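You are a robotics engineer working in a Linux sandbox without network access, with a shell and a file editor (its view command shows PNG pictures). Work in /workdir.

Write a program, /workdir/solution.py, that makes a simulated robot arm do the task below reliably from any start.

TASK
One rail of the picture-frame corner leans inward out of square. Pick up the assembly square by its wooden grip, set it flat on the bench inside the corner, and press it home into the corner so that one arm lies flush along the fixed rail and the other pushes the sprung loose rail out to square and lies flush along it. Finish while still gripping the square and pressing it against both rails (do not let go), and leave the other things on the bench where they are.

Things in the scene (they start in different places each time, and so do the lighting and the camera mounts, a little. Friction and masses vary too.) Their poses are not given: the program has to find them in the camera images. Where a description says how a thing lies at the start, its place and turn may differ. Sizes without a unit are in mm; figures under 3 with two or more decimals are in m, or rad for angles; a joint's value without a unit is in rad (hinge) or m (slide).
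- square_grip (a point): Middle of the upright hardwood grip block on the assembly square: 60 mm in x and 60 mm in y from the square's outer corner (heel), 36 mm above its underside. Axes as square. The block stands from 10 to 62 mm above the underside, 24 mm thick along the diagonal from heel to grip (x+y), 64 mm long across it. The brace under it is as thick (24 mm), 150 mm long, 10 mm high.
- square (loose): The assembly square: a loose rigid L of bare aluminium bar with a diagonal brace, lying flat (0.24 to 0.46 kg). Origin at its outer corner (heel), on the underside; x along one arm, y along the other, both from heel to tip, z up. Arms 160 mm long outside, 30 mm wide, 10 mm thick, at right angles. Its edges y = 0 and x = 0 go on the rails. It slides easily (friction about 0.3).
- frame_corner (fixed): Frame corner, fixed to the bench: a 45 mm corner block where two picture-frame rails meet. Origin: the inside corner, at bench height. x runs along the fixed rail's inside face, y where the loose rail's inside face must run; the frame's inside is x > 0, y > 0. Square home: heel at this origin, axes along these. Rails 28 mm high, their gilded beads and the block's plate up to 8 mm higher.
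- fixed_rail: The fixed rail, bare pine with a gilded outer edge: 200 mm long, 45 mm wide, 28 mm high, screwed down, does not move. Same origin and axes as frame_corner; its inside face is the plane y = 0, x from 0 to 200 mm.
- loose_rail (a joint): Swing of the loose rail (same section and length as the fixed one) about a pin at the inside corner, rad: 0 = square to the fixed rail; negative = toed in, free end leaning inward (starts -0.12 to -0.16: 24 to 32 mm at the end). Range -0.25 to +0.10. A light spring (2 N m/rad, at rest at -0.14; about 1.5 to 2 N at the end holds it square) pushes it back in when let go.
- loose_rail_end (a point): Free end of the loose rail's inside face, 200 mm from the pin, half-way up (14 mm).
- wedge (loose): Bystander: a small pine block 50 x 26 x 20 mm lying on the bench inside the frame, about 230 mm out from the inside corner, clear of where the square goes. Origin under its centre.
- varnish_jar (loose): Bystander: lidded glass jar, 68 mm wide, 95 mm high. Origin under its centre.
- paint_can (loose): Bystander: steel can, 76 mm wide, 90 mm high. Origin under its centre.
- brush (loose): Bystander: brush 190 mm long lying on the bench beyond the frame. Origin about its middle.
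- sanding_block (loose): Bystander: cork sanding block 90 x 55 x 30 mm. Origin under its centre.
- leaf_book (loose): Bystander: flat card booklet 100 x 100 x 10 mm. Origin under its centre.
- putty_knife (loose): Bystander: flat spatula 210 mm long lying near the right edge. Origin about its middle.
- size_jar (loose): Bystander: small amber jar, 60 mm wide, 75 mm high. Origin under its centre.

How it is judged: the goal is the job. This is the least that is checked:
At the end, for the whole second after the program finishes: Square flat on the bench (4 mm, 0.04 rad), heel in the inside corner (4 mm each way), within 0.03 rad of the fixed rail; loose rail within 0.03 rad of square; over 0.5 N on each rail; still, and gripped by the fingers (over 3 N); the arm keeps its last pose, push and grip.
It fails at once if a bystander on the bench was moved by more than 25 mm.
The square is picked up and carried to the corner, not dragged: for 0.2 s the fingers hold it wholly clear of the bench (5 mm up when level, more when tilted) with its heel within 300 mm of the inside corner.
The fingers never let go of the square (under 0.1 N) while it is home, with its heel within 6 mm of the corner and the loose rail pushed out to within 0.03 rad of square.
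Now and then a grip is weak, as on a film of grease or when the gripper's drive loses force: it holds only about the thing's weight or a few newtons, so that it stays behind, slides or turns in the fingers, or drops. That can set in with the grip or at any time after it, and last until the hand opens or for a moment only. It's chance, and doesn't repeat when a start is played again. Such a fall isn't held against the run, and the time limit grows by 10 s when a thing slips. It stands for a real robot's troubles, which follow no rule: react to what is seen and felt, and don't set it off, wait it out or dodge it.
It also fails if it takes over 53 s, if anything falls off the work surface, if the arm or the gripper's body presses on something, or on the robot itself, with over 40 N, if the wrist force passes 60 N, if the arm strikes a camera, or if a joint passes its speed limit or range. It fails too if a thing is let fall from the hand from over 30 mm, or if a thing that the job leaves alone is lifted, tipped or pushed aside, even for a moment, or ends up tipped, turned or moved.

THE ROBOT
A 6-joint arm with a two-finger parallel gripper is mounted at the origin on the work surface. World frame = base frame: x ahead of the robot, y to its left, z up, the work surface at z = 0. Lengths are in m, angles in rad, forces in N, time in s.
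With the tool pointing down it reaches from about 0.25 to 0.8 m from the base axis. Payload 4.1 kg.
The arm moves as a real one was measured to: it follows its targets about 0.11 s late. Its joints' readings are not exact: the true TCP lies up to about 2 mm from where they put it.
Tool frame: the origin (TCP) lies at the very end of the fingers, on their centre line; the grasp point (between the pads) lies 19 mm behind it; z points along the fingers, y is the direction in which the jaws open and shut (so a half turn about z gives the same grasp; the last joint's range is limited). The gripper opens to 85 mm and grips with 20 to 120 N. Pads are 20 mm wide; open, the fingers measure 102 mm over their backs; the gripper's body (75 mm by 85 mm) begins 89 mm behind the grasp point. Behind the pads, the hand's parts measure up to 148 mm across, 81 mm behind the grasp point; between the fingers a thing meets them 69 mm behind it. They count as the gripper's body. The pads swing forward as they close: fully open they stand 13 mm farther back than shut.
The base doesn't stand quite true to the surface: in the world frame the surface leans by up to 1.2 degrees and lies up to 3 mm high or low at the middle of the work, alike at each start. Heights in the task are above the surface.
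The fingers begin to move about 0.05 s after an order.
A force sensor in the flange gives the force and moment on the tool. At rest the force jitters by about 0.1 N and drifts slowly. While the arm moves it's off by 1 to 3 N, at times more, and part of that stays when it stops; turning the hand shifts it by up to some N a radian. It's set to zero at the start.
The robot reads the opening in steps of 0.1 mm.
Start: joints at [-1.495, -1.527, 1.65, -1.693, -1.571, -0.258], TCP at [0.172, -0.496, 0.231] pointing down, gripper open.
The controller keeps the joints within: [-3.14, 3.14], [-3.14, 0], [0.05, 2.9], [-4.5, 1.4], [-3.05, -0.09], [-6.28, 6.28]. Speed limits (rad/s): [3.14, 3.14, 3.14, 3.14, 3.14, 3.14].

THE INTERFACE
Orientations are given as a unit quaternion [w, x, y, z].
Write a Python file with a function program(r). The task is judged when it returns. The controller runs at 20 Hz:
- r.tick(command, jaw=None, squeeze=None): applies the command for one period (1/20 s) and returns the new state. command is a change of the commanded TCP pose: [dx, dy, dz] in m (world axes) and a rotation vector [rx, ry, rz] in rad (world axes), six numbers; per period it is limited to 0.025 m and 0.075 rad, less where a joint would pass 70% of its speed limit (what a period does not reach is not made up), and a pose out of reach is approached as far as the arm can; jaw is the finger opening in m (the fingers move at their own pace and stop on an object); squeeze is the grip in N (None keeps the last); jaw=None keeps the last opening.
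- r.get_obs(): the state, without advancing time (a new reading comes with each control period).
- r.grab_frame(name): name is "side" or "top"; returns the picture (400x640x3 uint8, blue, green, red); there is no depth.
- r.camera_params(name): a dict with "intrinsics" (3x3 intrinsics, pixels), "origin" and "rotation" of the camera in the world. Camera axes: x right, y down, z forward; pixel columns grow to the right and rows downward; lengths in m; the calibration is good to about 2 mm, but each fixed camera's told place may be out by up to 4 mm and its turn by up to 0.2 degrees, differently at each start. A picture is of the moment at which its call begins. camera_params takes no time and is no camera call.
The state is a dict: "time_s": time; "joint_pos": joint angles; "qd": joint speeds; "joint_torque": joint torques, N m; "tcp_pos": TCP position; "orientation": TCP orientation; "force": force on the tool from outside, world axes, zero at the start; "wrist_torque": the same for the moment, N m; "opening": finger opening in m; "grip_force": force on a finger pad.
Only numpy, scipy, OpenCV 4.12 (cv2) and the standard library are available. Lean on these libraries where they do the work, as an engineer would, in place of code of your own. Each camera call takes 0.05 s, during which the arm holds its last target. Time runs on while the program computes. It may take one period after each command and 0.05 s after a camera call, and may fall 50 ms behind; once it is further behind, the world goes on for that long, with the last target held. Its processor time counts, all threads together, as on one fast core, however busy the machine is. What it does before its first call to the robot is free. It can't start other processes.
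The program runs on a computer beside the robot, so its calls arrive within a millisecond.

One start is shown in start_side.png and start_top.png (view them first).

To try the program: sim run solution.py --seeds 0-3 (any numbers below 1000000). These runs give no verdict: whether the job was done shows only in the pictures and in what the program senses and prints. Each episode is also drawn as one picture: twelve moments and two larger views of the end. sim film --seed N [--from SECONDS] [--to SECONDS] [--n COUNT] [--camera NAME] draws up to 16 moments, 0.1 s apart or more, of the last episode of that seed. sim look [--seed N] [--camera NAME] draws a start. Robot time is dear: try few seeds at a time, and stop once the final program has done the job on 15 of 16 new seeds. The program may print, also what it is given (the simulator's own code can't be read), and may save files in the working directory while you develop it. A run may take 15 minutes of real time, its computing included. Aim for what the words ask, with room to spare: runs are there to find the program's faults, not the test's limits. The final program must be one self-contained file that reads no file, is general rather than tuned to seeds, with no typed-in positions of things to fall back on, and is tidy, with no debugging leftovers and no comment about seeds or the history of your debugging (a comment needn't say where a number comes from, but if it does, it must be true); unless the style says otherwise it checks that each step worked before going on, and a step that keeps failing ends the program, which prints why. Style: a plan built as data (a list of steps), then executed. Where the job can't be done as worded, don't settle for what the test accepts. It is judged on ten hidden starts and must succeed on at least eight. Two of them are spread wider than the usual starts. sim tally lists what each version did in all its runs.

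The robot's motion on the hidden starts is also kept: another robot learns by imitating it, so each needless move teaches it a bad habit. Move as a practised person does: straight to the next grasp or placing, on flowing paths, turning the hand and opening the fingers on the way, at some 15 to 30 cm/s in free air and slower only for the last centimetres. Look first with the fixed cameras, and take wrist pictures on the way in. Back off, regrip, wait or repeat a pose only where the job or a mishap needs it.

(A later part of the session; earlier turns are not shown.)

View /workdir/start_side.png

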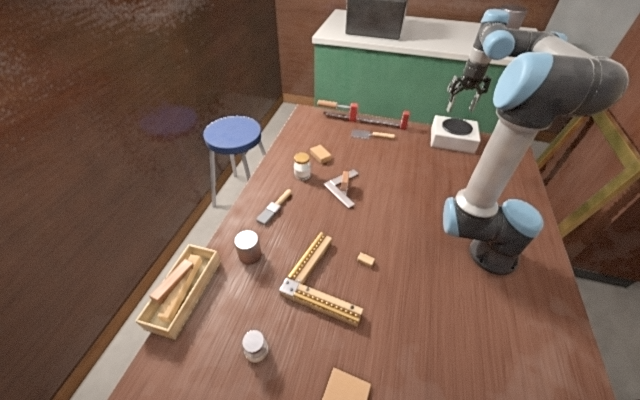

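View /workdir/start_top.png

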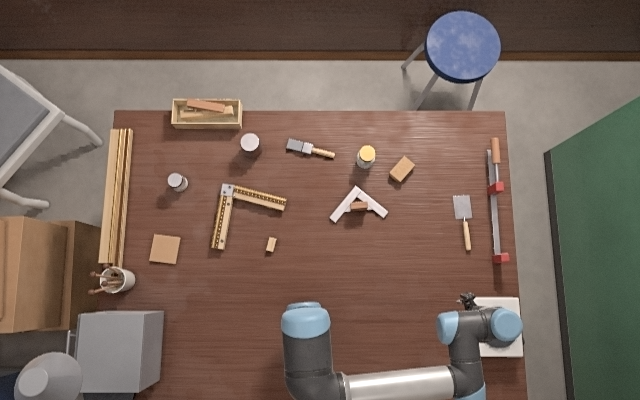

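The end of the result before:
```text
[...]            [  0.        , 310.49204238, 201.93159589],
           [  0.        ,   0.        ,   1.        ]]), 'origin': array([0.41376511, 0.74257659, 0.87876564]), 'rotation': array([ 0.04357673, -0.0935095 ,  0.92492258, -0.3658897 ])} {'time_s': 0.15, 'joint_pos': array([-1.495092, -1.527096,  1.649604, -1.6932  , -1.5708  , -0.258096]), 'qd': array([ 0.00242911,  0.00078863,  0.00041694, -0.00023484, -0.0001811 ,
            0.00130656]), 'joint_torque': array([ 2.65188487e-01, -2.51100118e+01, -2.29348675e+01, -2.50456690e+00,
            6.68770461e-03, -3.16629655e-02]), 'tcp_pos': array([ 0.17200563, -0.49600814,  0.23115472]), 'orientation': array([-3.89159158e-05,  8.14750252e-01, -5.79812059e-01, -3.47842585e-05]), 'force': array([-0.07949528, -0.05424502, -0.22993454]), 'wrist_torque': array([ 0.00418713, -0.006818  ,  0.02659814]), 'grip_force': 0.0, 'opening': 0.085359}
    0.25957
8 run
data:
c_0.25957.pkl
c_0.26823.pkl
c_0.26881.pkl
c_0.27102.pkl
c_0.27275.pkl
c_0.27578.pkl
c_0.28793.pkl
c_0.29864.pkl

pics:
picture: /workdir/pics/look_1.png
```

```bash
cd /workdir; i=0; for t in 0.27102 0.27275 0.26881 0.29864 0.28793 0.27578 0.26823 0.25957; do mv data/c_$t.pkl data/s$i.pkl; i=$((i+1)); done
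cat > v.py <<'E'
import pickle,cv2,numpy as np
D=[pickle.load(open(f"data/s{i}.pkl","rb")) for i in range(8)]
for n in("top","side"):
    cv2.imwrite(f"pics/all_{n}.png",np.vstack([np.hstack([D[2*j+i][n] for i in range(2)]) for j in range(4)]))
print(np.std(D[0]["top"].astype(float)-D[0]["top2"]))
E
python3 v.py; python3 -c "
import cv2;print(cv2.imread('pics/look_1.png').shape)"
```

View /workdir/pics/all_top.png

View /workdir/pics/all_side.png

```text
2.0647014517600124
(400, 640, 3)
```

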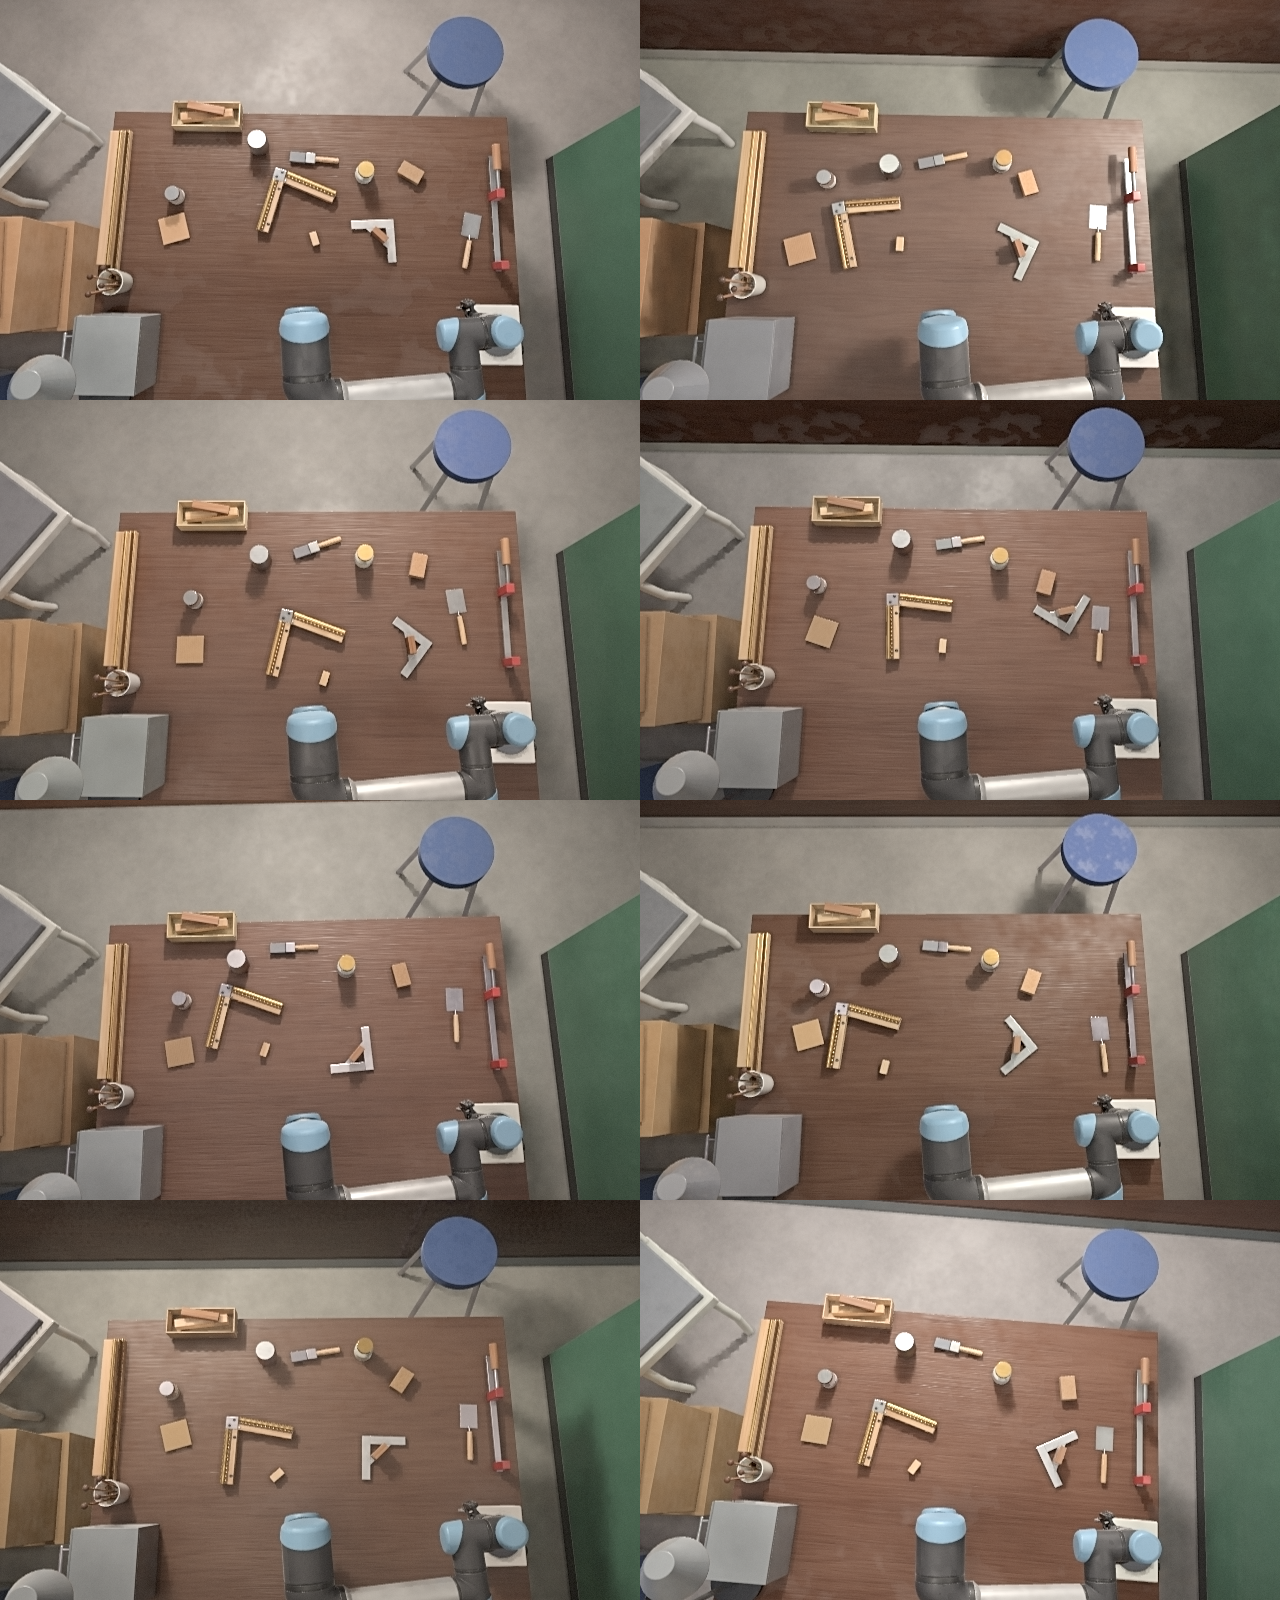

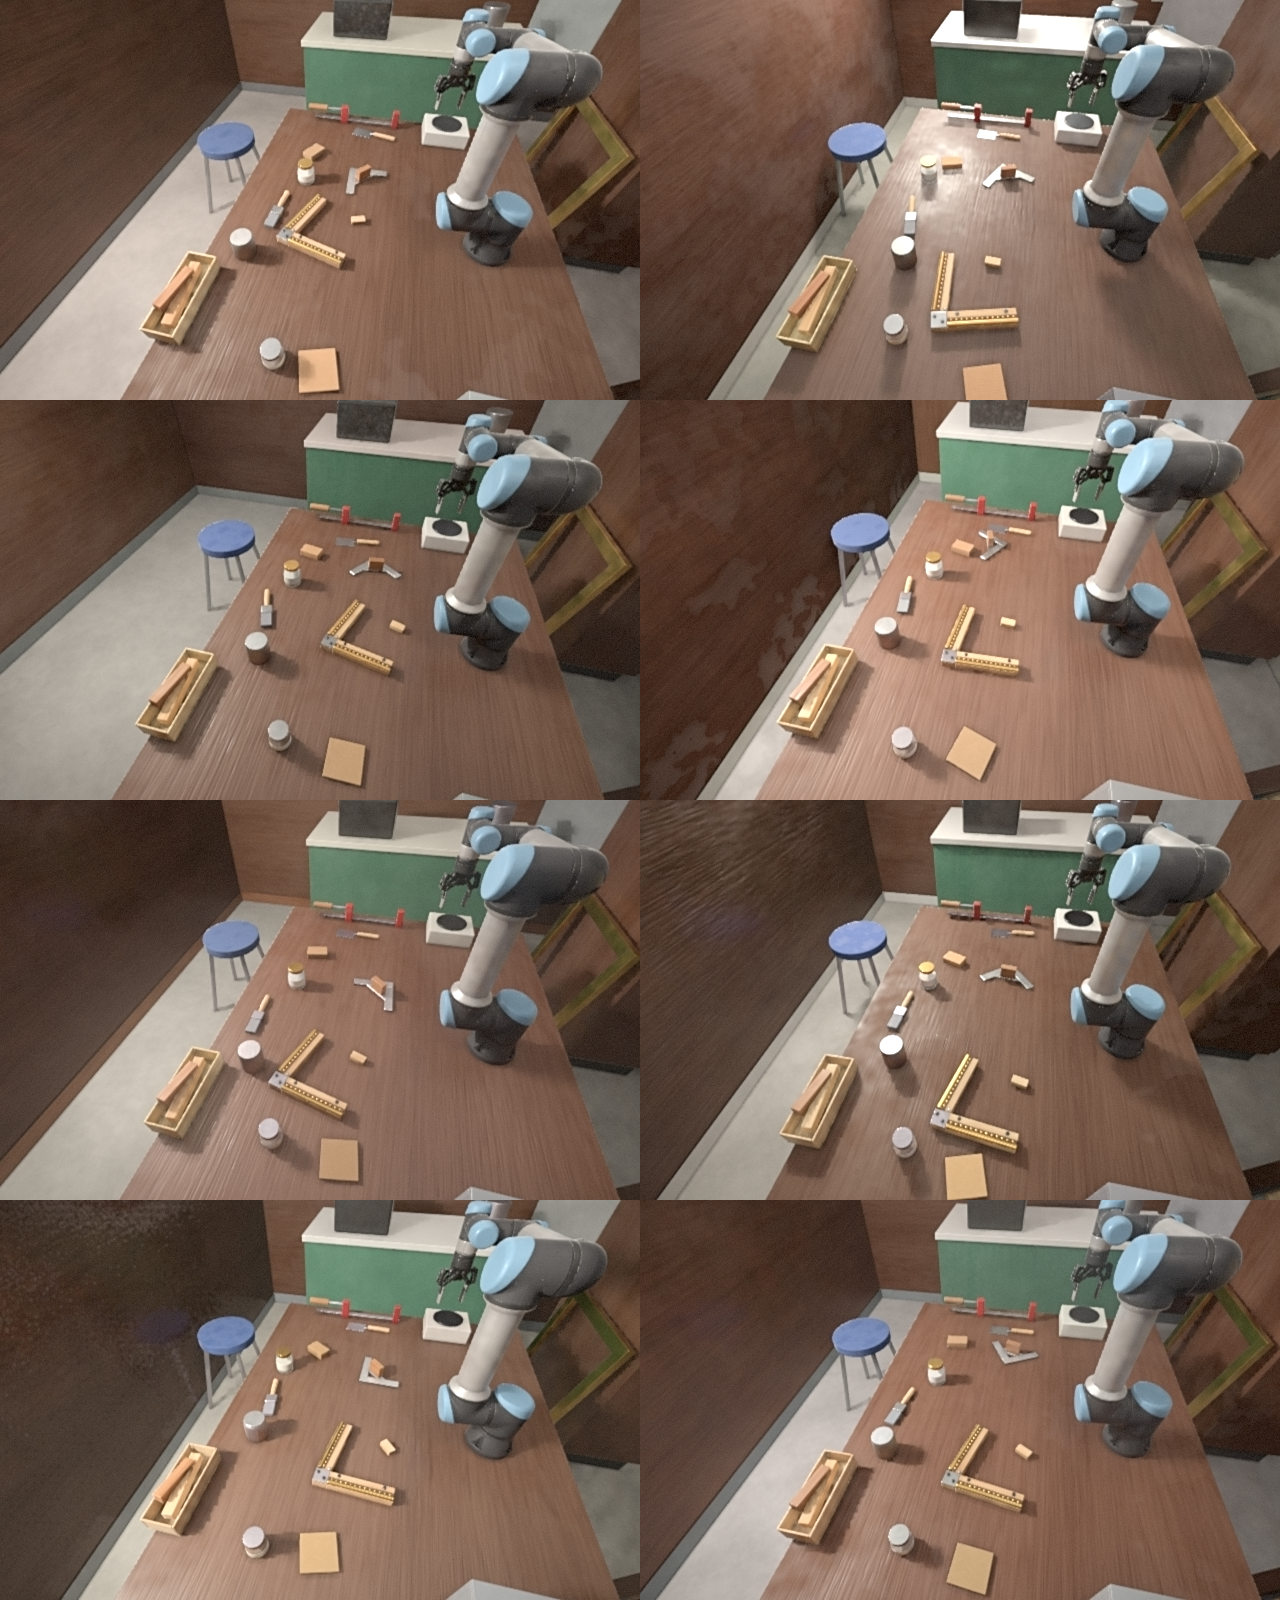

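```bash
cd /workdir; cat > v2.py <<'E'
import pickle,cv2,numpy as np
from scipy.spatial.transform import Rotation as R
D=[pickle.load(open(f"data/s{i}.pkl","rb")) for i in range(8)]
def cam(p):
    q=p["rotation"];return p["intrinsics"],R.from_quat(q,scalar_first=True).as_matrix(),p["origin"]
def back(p,u,v,z):
    K,Rm,o=cam(p);d=Rm@np.linalg.solve(K,[u,v,1]);return o+d*(z-o[2])/d[2]
def rect(d,n,c,z,h=.2,N=500):
    K,Rm,o=cam(d[n+"_p"]);a=np.linspace(h,-h,N)
    X,Y=np.meshgrid(c[0]+a,c[1]+a,indexing="ij");P=(np.stack([X,Y,0*X+z],-1)-o)@Rm@K.T
    return cv2.remap(d[n],(P[...,0]/P[...,2]).astype("f4"),(P[...,1]/P[...,2]).astype("f4"),cv2.INTER_CUBIC)
rows=[]
for i,f,s in[(0,(295,200),(380,236)),(1,(225,230),(380,250)),(3,(275,225),(422,212))]:
    d=D[i];cf=back(d["top_p"],*f,.028);cs=back(d["top_p"],*s,.01);print(cf,cs)
    rows.append(np.hstack([rect(d,"top",cf,.028,.17),rect(d,"side",cf,.028,.17),rect(d,"top",cs,.01,.14),rect(d,"side",cs,.01,.14)]))
cv2.imwrite("pics/r.png",np.vstack(rows))
d=D[0]
for uv in[(115,113),(506,117),(525,399),(85,399)]:print(back(d["top_p"],*uv,0))
E
python3 v2.py
```

View /workdir/pics/r.png

```text
[0.59161315 0.04985044 0.028     ] [ 0.46200132 -0.27113812  0.01      ]
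[0.48090058 0.29423236 0.028     ] [ 0.41860039 -0.27796492  0.01      ]
[0.4762657  0.11987072 0.028     ] [ 0.53562835 -0.43605496  0.01      ]
[0.93697363 0.77011146 0.        ]
[ 0.94455617 -0.78041666  0.        ]
[-0.10996971 -0.78001768  0.        ]
[-0.12608599  0.77424951  0.        ]
```

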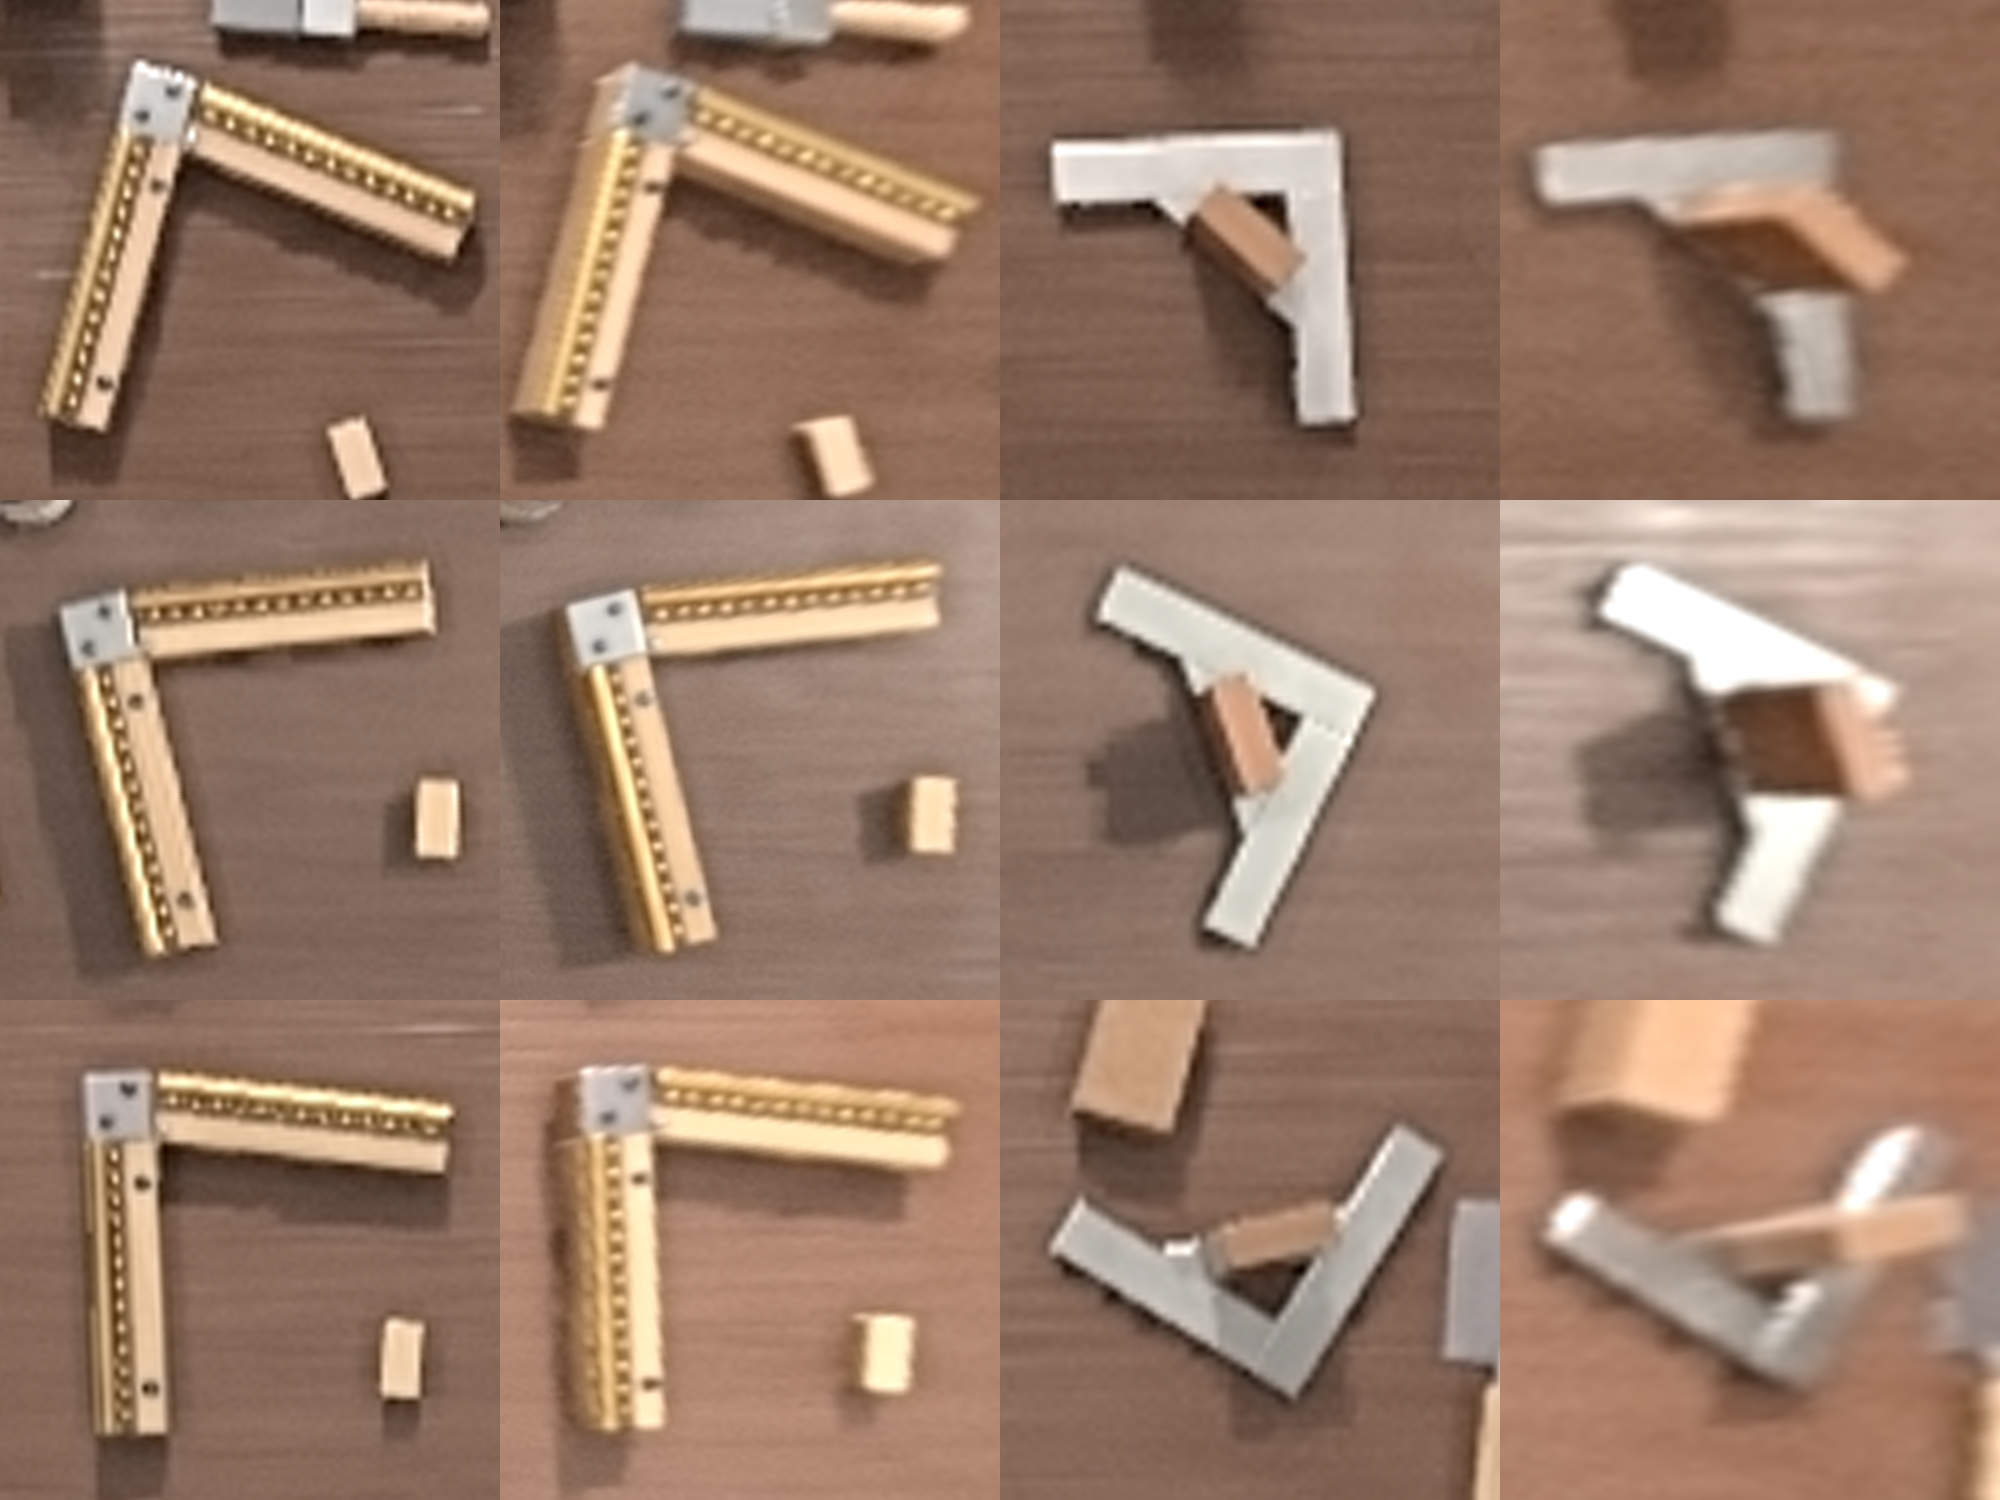

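```bash
cd /workdir; cat > p_vision.py <<'E'
"""Pick up the assembly square and press it home into the picture-frame corner.

The fixed cameras place the square and the frame to a few millimetres; the wrist's
force sensor finds the bench and the rails. PLAN, at the end, lists the steps.
"""
from collections import Counter, namedtuple

import cv2
import numpy as np
from scipy.ndimage import map_coordinates
from scipy.optimize import least_squares
from scipy.spatial.transform import Rotation

cv2.setNumThreads(1)

UP = np.array([0.0, 0.0, 1.0])

# The things, in their own axes (m, rad).
ARM_LENGTH, ARM_WIDTH, ARM_HEIGHT = 0.160, 0.030, 0.010
GRIP_CENTRE = np.array([0.060, 0.060, 0.036])
GRIP_HALF = np.array([0.012, 0.032, 0.026])  # along the diagonal, across it, up
RAIL_LENGTH, RAIL_WIDTH, RAIL_HEIGHT = 0.200, 0.045, 0.028
RAIL_REST = -0.14


# ---------------------------------------------------------------- geometry

class Pose(namedtuple("Pose", "pos rot")):
    """A rigid placement; a @ b puts b, given in a's axes, into a's parent's."""

    def __matmul__(self, other):
        return Pose(self.apply(other.pos), self.rot * other.rot)

    def apply(self, points):
        return self.rot.apply(points) + self.pos

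    def inv(self):
        return Pose(-self.rot.inv().apply(self.pos), self.rot.inv())

    @property
    def yaw(self):
        x, y, _ = self.rot.apply([1, 0, 0])
        return np.arctan2(y, x)

    @property
    def tilt(self):
        return np.arccos(min(1.0, abs(self.rot.apply(UP)[2])))


def about_z(angle):
    return Rotation.from_rotvec(angle * UP)


def wrap(angle):
    return (angle + np.pi) % (2 * np.pi) - np.pi


def ramp(value, low, high):
    return np.clip((value - low) / (high - low), 0, 1)


# ---------------------------------------------------------------- vision

MAP_STEP = 0.005                      # m per cell of the bench map
MAP_X = np.arange(0.08, 0.92, MAP_STEP)
MAP_Y = np.arange(-0.76, 0.76, MAP_STEP)
CAMERA_ERROR_PX = 1.0                 # shift of a picture from its calibration error
BENCH_ERROR, BENCH_LEAN = 0.004, 0.012

Outline = namedtuple("Outline", "points normals height")
Sighting = namedtuple("Sighting", "pose swing support")


class View:
    """One picture with its camera's calibration."""

    def __init__(self, r, name):
        params = r.camera_params(name)
        self.image = r.grab_frame(name).astype(np.float32)
        self.origin = np.asarray(params["origin"])
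        rot = Rotation.from_quat(params["rotation"], scalar_first=True)
        self.matrix = np.asarray(params["intrinsics"]) @ rot.as_matrix().T

    def project(self, points):
        rays = (points - self.origin) @ self.matrix.T
        return rays[..., :2] / rays[..., 2:]

    def material_maps(self, height):
        """Plan views at a height, 0..1: how much each cell looks like metal, and like pine."""
        x, y = np.meshgrid(MAP_X, MAP_Y)
        pixels = self.project(np.dstack([x, y, np.full_like(x, height)])).astype(np.float32)
        plan = cv2.remap(self.image, pixels, None, cv2.INTER_LINEAR) + 1
        blue, green, red = cv2.split(plan)
        bench_blue, bench_green, bench_red = np.median(plan[::4, ::4], axis=(0, 1))
        bright = ramp(green / bench_green, 1.1, 1.4)
        grey = ramp(blue / red, min(bench_blue / bench_red + 0.05, 0.82), 0.88)
        return bright * grey, bright * ramp((green - blue) / green, 0.08, 0.18)


def rectangle(x0, x1, y0, y1):
    return np.array([[x0, y0, 0], [x1, y0, 0], [x1, y1, 0], [x0, y1, 0]], float)


class Silhouette:
    """A flat shape drawn at every heading, to be searched for in a plan view."""

    def __init__(self, polygons):
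        corners = np.vstack(polygons)
        self.centre = corners.mean(axis=0)
        self.half = int(np.linalg.norm(corners - self.centre, axis=1).max() / MAP_STEP) + 5
        self.yaws = np.radians(np.arange(0, 360, 6))
        self.kernels = [self._kernel(polygons, yaw) for yaw in self.yaws]

    def _kernel(self, polygons, yaw):
        inside = np.zeros((2 * self.half + 1,) * 2, np.uint8)
        for polygon in polygons:
            cells = about_z(yaw).apply(polygon - self.centre)[:, :2] / MAP_STEP + self.half
            cv2.fillConvexPoly(inside, np.round(16 * cells).astype(np.int32), 1, shift=4)
        around = cv2.dilate(inside, cv2.getStructuringElement(cv2.MORPH_ELLIPSE, (7, 7))) - inside
        return (inside / inside.sum() - around / around.sum()).astype(np.float32)

    def search(self, plan):
        """The best match: its contrast to its surroundings (0..1) and its pose on the bench."""
        peaks = [cv2.minMaxLoc(cv2.filter2D(plan, -1, kernel, borderType=cv2.BORDER_CONSTANT))
                 for kernel in self.kernels]
        best = np.argmax([peak[1] for peak in peaks])
        _, contrast, _, (column, row) = peaks[best]
        rot = about_z(self.yaws[best])
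        return contrast, Pose(np.array([MAP_X[column], MAP_Y[row], 0]) - rot.apply(self.centre), rot)


def outline(edges, height):
    """Points and outward normals along top edges, each given with the material on its left."""
    points, normals = [], []
    for start, end in np.array(edges, float):
        length = np.linalg.norm(end - start)
        along = (end - start) / length
        for distance in np.linspace(0.007, length - 0.007, round(length / 0.008)):
            points.append([*(start + distance * along), height])
            normals.append([along[1], -along[0], 0])
    return Outline(np.array(points), np.array(normals), height)


def mirrored(edges):
    """The same edges on the other side of the diagonal x = y."""
    return [(end[::-1], start[::-1]) for start, end in edges]


ARM_EDGES = [((0, 0), (ARM_LENGTH, 0)),
             ((ARM_LENGTH, 0), (ARM_LENGTH, ARM_WIDTH)),
             ((ARM_LENGTH, ARM_WIDTH), (0.107, ARM_WIDTH))]  # as far as the brace
RAIL_EDGES = [((0, -RAIL_WIDTH), (RAIL_LENGTH, -RAIL_WIDTH)),
              ((RAIL_LENGTH, -RAIL_WIDTH), (RAIL_LENGTH, 0)),
              ((RAIL_LENGTH, 0), (0.01, 0))]
SQUARE_OUTLINE = outline(ARM_EDGES + mirrored(ARM_EDGES), ARM_HEIGHT)
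FRAME_OUTLINE = outline(RAIL_EDGES + mirrored(RAIL_EDGES), RAIL_HEIGHT)
ON_LOOSE_RAIL = FRAME_OUTLINE.points[:, 1] > FRAME_OUTLINE.points[:, 0]

SQUARE_SILHOUETTE = Silhouette([rectangle(0, ARM_LENGTH, 0, ARM_WIDTH),
                                rectangle(0, ARM_WIDTH, 0, ARM_LENGTH)])
FRAME_SILHOUETTE = Silhouette([rectangle(0, RAIL_LENGTH, -RAIL_WIDTH, 0),
                               about_z(RAIL_REST).apply(rectangle(-RAIL_WIDTH, 0, 0, RAIL_LENGTH))])


def behind_grip(points, eye):
    """Which points of the square its grip block hides from an eye (all in the square's axes)."""
    to_block = about_z(-np.pi / 4)
    start, ray = to_block.apply(points - GRIP_CENTRE), to_block.apply(eye - points)
    half = GRIP_HALF + 0.006
    near, far = np.sort([(-half - start) / ray, (half - start) / ray], axis=0)
    return np.maximum(near.max(axis=1), 0) < far.min(axis=1)


def find_edges(view, channel, pose, shape, reach):
    """Look across each outline point, within reach pixels, for the fall from bright to dark.

    Returns the model points, the pixels found, the directions looked in and the weights.
    """
    world, normals = pose.apply(shape.points), pose.rot.apply(shape.normals)
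    up = pose.rot.apply(UP)
    top = view.project(world)
    along = view.project(world + 0.001 * np.cross(up, normals)) - top
    across = along[:, ::-1] * [-1, 1] / np.linalg.norm(along, axis=1, keepdims=True)
    # Where a side face shows, the edge may be its top or its foot: aim between, and trust it less.
    depth = shape.height / 2 * (np.sum(normals * (view.origin - world), axis=1) > 0)
    middle = view.project(world - np.outer(depth, up))
    doubt = np.abs(np.sum((middle - top) * across, axis=1))

    offsets = np.arange(-reach - 0.5, reach + 0.6, 0.25)
    probes = middle[:, None] + offsets[:, None] * across[:, None]
    profile = map_coordinates(view.image[..., channel], [probes[..., 1], probes[..., 0]], order=1)
    fall = profile[:, :-4] - profile[:, 4:]
    found = middle + offsets[2:-2][fall.argmax(axis=1), None] * across
    weights = (fall.max(axis=1) > 12) * (doubt < 2) / (0.4 + doubt)
    return shape.points - np.outer(depth, UP), found, across, weights


def fit(views, pose, swing=None, flat=True, reaches=(4, 2, 1.5)):
    """Fit the square's outline, or with a swing the frame's, to the edges in the pictures.

    flat: the thing is known to lie on the bench. Support is the share of edge points that agree.
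    """
    is_frame = swing is not None
    shape, channel = (FRAME_OUTLINE, 1) if is_frame else (SQUARE_OUTLINE, 0)
    rise, lean = (BENCH_ERROR, BENCH_LEAN) if flat else (0.02, 0.3)
    edge_trust = 0.3  # neighbouring edge points share their errors

    def swung(vectors, angle):
        return np.where(ON_LOOSE_RAIL[:, None], about_z(angle).apply(vectors), vectors) if is_frame else vectors

    def placed(x):
        rot = Rotation.from_rotvec(x[3:6]) * pose.rot
        pivot = GRIP_CENTRE * [1, 1, 0]
        return Pose(pose.apply(pivot) + x[:3] - rot.apply(pivot), rot)

    def misses(x):
        now = placed(x)
        return np.concatenate([
            weights * np.sum((view.project(now.apply(swung(points, x[6] - matched_swing)))
                              + shift - found) * across, axis=1)
            for view, shift, (points, found, across, weights) in zip(views, x[7:].reshape(-1, 2), matches)])

    def residuals(x):
        miss = misses(x)
        robust = np.sign(miss) * np.sqrt(np.log1p((miss / reach) ** 2)) * reach
        return np.r_[edge_trust * robust, x[2] / rise, x[3:5] / lean, x[6] / 0.2, x[7:] / CAMERA_ERROR_PX]

    x = np.zeros(7 + 2 * len(views))  # shift, turn, change of swing, each picture's shift
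    for reach in reaches:
        now, matched_swing = placed(x), x[6]
        angle = (swing or 0) + matched_swing
        current = Outline(swung(shape.points, angle), swung(shape.normals, angle), shape.height)
        matches = []
        for view in views:
            match = find_edges(view, channel, now, current, reach)
            if not is_frame:
                shown = ~behind_grip(shape.points, now.inv().apply(view.origin))
                match = [part[shown] for part in match]
            matches.append(match)
        x = least_squares(residuals, x, x_scale="jac", ftol=1e-3, max_nfev=8).x
    seen = np.concatenate([match[3] for match in matches]) > 0
    return Sighting(placed(x), (swing or 0) + x[6], np.mean(seen & (np.abs(misses(x)) < 1.5)))
E
cat > tv.py <<'E'
import pickle,time,sys
from p_vision import *
np.set_printoptions(precision=1,suppress=True)
class F:
    def __init__(s,d):s.d=d
    def camera_params(s,n):return s.d[n+"_p"]
    def grab_frame(s,n):return s.d[n]
def crop(v,pts,S=5,h=45):
    uv=v.project(pts);c=np.round((uv.max(0)+uv.min(0))/2).astype(int)
    im=cv2.resize(cv2.getRectSubPix(v.image.astype("u1"),(2*h+1,2*h+1),tuple(map(float,c))),None,fx=S,fy=S,interpolation=cv2.INTER_CUBIC)
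    for p in uv: cv2.circle(im,tuple(np.round((p-c+h+.5)*S-.5).astype(int)),1,(0,255,0),-1)
    return im
if __name__=="__main__":
  rows=[]
  for i in range(8):
    r=F(pickle.load(open(f"data/s{i}.pkl","rb")));V=[View(r,"top"),View(r,"side")]
    t=time.process_time()
    c1,s0=SQUARE_SILHOUETTE.search(V[0].material_maps(.01)[0]);c2,f0=FRAME_SILHOUETTE.search(V[0].material_maps(.028)[1]);t1=time.process_time()
    s=fit(V,s0);f=fit(V,f0,RAIL_REST);t2=time.process_time()
    print(i,"t %.2f %.2f c %.2f %.2f"%(t1-t,t2-t1,c1,c2))
    for o,g,sw in((s,s0,None),(f,f0,RAIL_REST)):
        a=fit(V[:1],g,sw);b=fit(V[1:],g,sw)
        print("  ",o.pose.pos*1e3,"yaw %.3f sw %.3f sup %.2f"%(o.pose.yaw,o.swing,o.support),o.pose.rot.apply(UP)[:2]*1e3,"side-top",(b.pose.pos-a.pose.pos)*1e3,"%.3f %.3f sup %.2f %.2f"%(wrap(b.pose.yaw-a.pose.yaw),b.swing-a.swing,a.support,b.support))
    P=FRAME_OUTLINE.points;P=np.where(ON_LOOSE_RAIL[:,None],about_z(f.swing).apply(P),P)
    rows.append(np.hstack([crop(v,p) for p in(s.pose.apply(SQUARE_OUTLINE.points),f.pose.apply(P)) for v in V]))
  cv2.imwrite("pics/r.png",np.vstack(rows[:4]))
E
OMP_NUM_THREADS=1 python3 tv.py
```

View /workdir/pics/r.png

```text
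0 t 0.57 0.07 c 0.81 0.59
   [ 529.2 -320.4    0.2] yaw 1.625 sw 0.000 sup 0.92 [0.6 0.2] side-top [-0.1  3.6 -0. ] 0.004 -0.000 sup 0.94 1.00
   [662.3  97.4  -1.6] yaw 2.879 sw -0.124 sup 0.81 [ 1.7 -1.6] side-top [ 0.   4.1 -0.4] 0.012 -0.012 sup 0.92 0.72
1 t 0.53 0.07 c 0.83 0.58
   [ 453.4 -350.6    2.1] yaw 1.124 sw -0.000 sup 1.00 [0.5 0.6] side-top [ 3.8 -9.5  0.2] 0.005 -0.000 sup 1.00 1.00
   [544.6 364.3  -1.4] yaw -2.895 sw -0.159 sup 0.72 [-1.1  1.3] side-top [ 0.3 -2.2 -0.7] 0.001 0.001 sup 0.84 0.55
2 t 0.42 0.03 c 0.84 0.68
   [ 432.4 -431.5    0.3] yaw 0.919 sw 0.000 sup 0.99 [0.5 0.2] side-top [ 5.   0.2 -0.3] 0.021 0.000 sup 1.00 1.00
   [502.8  91.3  -0.4] yaw 2.912 sw -0.123 sup 0.80 [-0.7  0.4] side-top [2.7 0.8 0.1] 0.003 -0.003 sup 0.90 0.74
3 t 0.35 0.05 c 0.80 0.57
   [ 455.1 -462.     0.5] yaw -0.547 sw -0.000 sup 0.91 [ 1.7 -2. ] side-top [12.8 13.8 -0.5] -0.015 0.000 sup 1.00 0.82
   [554.7 184.7  -1.9] yaw -3.095 sw -0.156 sup 0.83 [-1.1  1.3] side-top [3.7 4.5 0.5] -0.004 0.010 sup 0.82 0.75
4 t 0.35 0.04 c 0.83 0.55
   [ 351.1 -245.5    1.2] yaw 0.061 sw -0.000 sup 0.91 [0.4 0.6] side-top [ 5.2 -3.6  0.3] -0.010 0.000 sup 0.85 0.98
   [634.4 286.9  -1.4] yaw 2.917 sw -0.137 sup 0.87 [-0.9  1.9] side-top [5.5 2.4 0.1] -0.002 0.010 sup 0.92 0.95
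5 t 0.35 0.04 c 0.83 0.68
   [ 409.9 -344.6    0.7] yaw 0.674 sw -0.000 sup 1.00 [0.5 0.3] side-top [ 3.1 -2.6 -0.2] 0.020 0.000 sup 1.00 1.00
   [533.1 375.8  -1.4] yaw 3.026 sw -0.155 sup 0.96 [0.2 0.8] side-top [0.7 4.6 0.2] 0.011 -0.005 sup 0.97 0.98
6 t 0.36 0.05 c 0.84 0.54
   [ 479.  -206.9    0.6] yaw 3.108 sw -0.000 sup 1.00 [-0.4  0.9] side-top [-1.3 -1.9 -0. ] -0.003 -0.000 sup 1.00 1.00
   [504.9 254.5  -2.1] yaw 3.085 sw -0.126 sup 0.68 [-3.6  2.7] side-top [-0.1  4.4  0.8] -0.028 0.034 sup 0.85 0.63
7 t 0.40 0.05 c 0.84 0.62
   [ 454.3 -321.9    0.5] yaw -2.652 sw -0.000 sup 0.94 [1.3 0. ] side-top [-2.1 -1.2 -0.4] -0.004 0.000 sup 0.81 1.00
   [528.3 258.5  -2.2] yaw 3.006 sw -0.159 sup 0.79 [-2.   0.8] side-top [-1.5  4.1 -0.3] -0.017 0.016 sup 0.90 0.66
```

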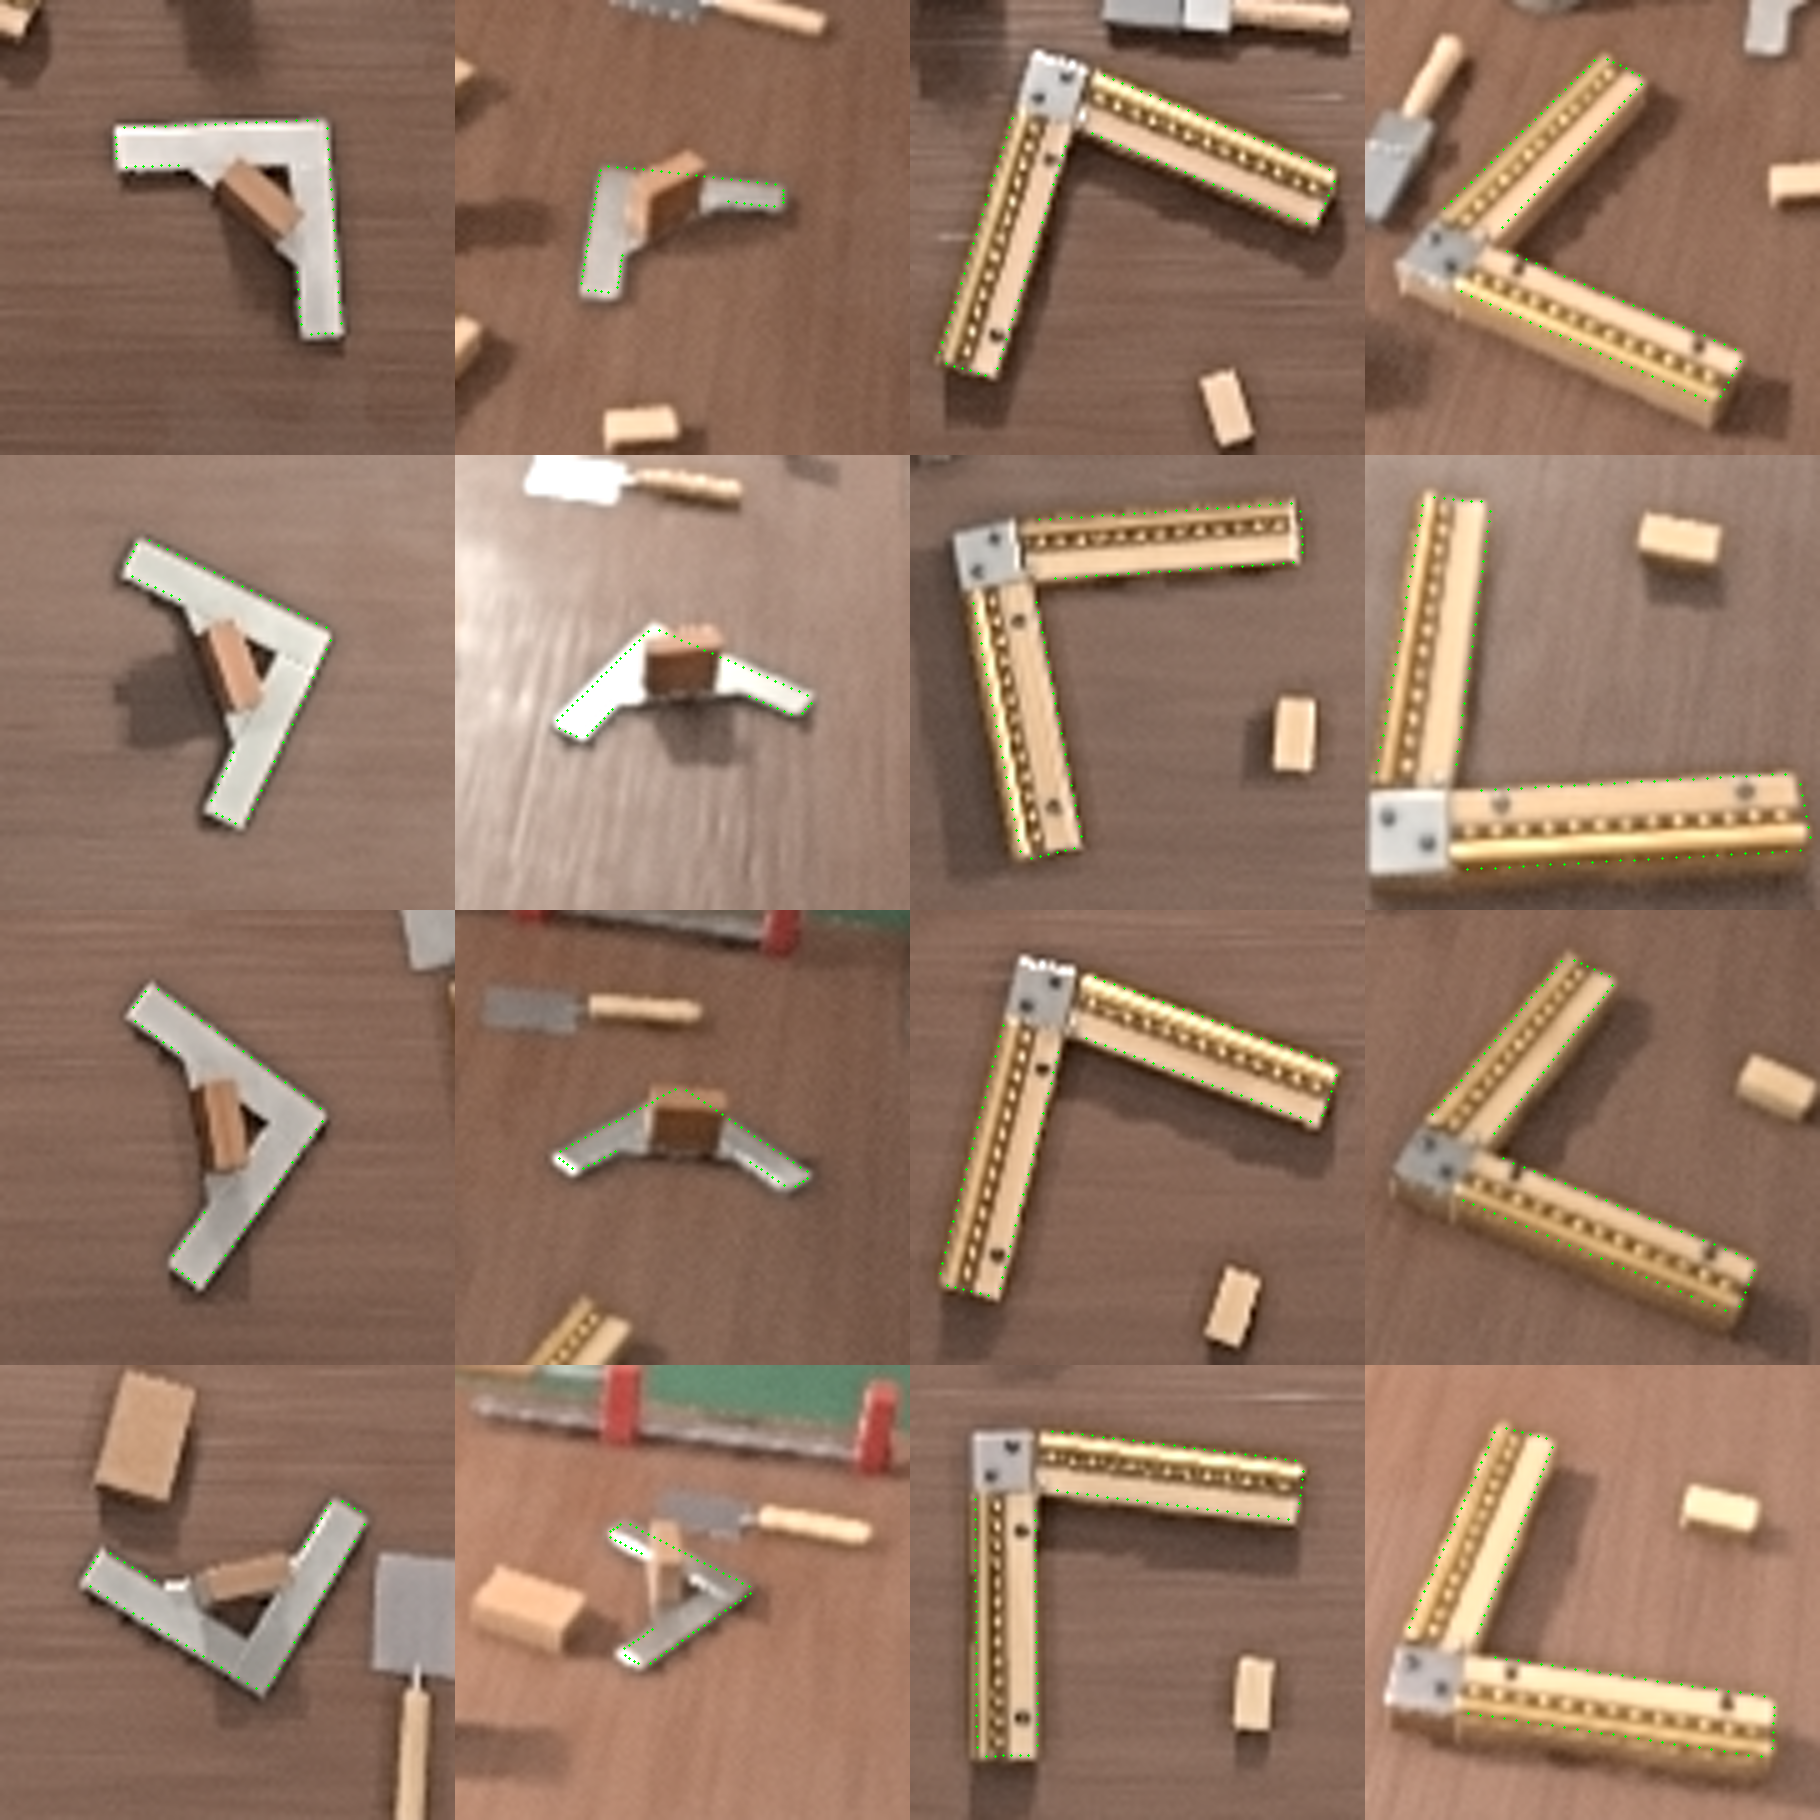

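```bash
cd /workdir; python3 - <<'E'
s=open("p_vision.py").read()
s=s.replace('''RAIL_EDGES = [((0, -RAIL_WIDTH), (RAIL_LENGTH, -RAIL_WIDTH)),
              ((RAIL_LENGTH, -RAIL_WIDTH), (RAIL_LENGTH, 0)),
              ((RAIL_LENGTH, 0), (0.01, 0))]''','''RAIL_EDGES = [((RAIL_LENGTH, -RAIL_WIDTH / 2), (RAIL_LENGTH, 0)),  # the bare pine only: gilt glints
              ((RAIL_LENGTH, 0), (0.01, 0))]''')
s=s.replace("round(length / 0.008)","round(length / 0.004) - 2")
s=s.replace("MAP_STEP = 0.005 ","MAP_STEP = 0.006 ").replace("(7, 7)","(5, 5)").replace("MAP_STEP) + 5","MAP_STEP) + 4")
s=s.replace("def find_edges(view, channel, pose, shape, reach)","def find_edges(view, shift, channel, pose, shape, reach)")
s=s.replace("probes = middle[:, None] + offsets","probes = (middle + shift)[:, None] + offsets").replace("found = middle + offsets","found = middle + shift + offsets")
s=s.replace('''        for view in views:
            match = find_edges(view, channel''','''        for view, shift in zip(views, x[7:].reshape(-1, 2)):
            match = find_edges(view, shift, channel''')
s=s.replace("reaches=(4, 2, 1.5)","reaches=(4, 3, 2)")
open("p_vision.py","w").write(s)
E
OMP_NUM_THREADS=1 python3 tv.py
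```

```text
0 t 0.25 0.04 c 0.79 0.62
   [ 529.3 -320.     0.5] yaw 1.625 sw -0.000 sup 0.95 [1.7 0.4] side-top [-0.2  4.4 -0.2] 0.005 0.000 sup 0.93 1.00
   [664.4  98.3  -0.4] yaw 2.879 sw -0.118 sup 0.99 [ 0.1 -0.8] side-top [ 1.2  2.2 -0.3] 0.009 0.014 sup 1.00 0.97
1 t 0.25 0.04 c 0.78 0.58
   [ 453.2 -350.5    2.2] yaw 1.123 sw 0.000 sup 1.00 [0.6 0.9] side-top [ 4.3 -9.3  0.4] 0.011 -0.000 sup 1.00 1.00
   [546.4 366.1   0.4] yaw -2.895 sw -0.151 sup 0.99 [-0.1  0.5] side-top [ 1.  -2.6 -0.6] 0.003 -0.010 sup 1.00 1.00
2 t 0.24 0.04 c 0.80 0.64
   [ 432.4 -431.5    0.5] yaw 0.918 sw -0.000 sup 0.99 [1.  0.7] side-top [ 4.8  0.2 -0.5] 0.018 -0.000 sup 1.00 1.00
   [503.1  92.5   0.2] yaw 2.917 sw -0.123 sup 0.99 [0.6 0.7] side-top [3.3 0.4 0.1] 0.003 0.007 sup 1.00 0.96
3 t 0.33 0.05 c 0.78 0.55
   [ 457.8 -461.2   -2. ] yaw -0.548 sw 0.000 sup 0.87 [-1.1 -4.2] side-top [13.  11.5 -0.9] -0.010 0.000 sup 1.00 0.71
   [553.9 187.    0.1] yaw -3.100 sw -0.147 sup 0.99 [0.3 2.5] side-top [3.1 1.5 0.3] 0.006 -0.005 sup 1.00 0.99
4 t 0.23 0.03 c 0.81 0.54
   [ 351.1 -245.6    1.6] yaw 0.062 sw 0.000 sup 0.91 [0.6 0.9] side-top [ 5.6 -2.8  0.7] -0.005 0.000 sup 0.87 0.99
   [635.8 289.1   0.9] yaw 2.914 sw -0.133 sup 1.00 [-0.1 -0.6] side-top [ 7.1 -2.1 -0. ] 0.010 0.005 sup 1.00 0.99
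5 t 0.24 0.04 c 0.80 0.66
   [ 409.9 -344.6    0.9] yaw 0.673 sw 0.000 sup 1.00 [0.8 0.1] side-top [ 2.3 -2.4 -0.2] 0.013 -0.000 sup 1.00 1.00
   [533.4 376.1  -0.6] yaw 3.027 sw -0.154 sup 1.00 [-1.1  1.1] side-top [0.3 2.8 0.2] -0.009 0.020 sup 1.00 1.00
6 t 0.25 0.04 c 0.80 0.53
   [ 479.1 -207.     0.6] yaw 3.106 sw 0.000 sup 1.00 [-0.7  1.6] side-top [-1.5 -1.5  0.1] -0.003 0.000 sup 0.99 1.00
   [505.1 255.6  -0.3] yaw 3.072 sw -0.107 sup 0.99 [-0.4  1.8] side-top [-0.2  3.8  0.2] 0.006 -0.000 sup 1.00 0.98
7 t 0.26 0.04 c 0.84 0.60
   [ 454.3 -321.7    0.7] yaw -2.651 sw 0.000 sup 0.95 [1.1 0.3] side-top [-1.9 -1.2 -0.7] -0.003 -0.000 sup 0.92 1.00
   [528.5 259.9  -0.2] yaw 2.994 sw -0.138 sup 1.00 [0.2 0. ] side-top [-0.9  2.7 -0.1] 0.010 0.006 sup 1.00 1.00
```

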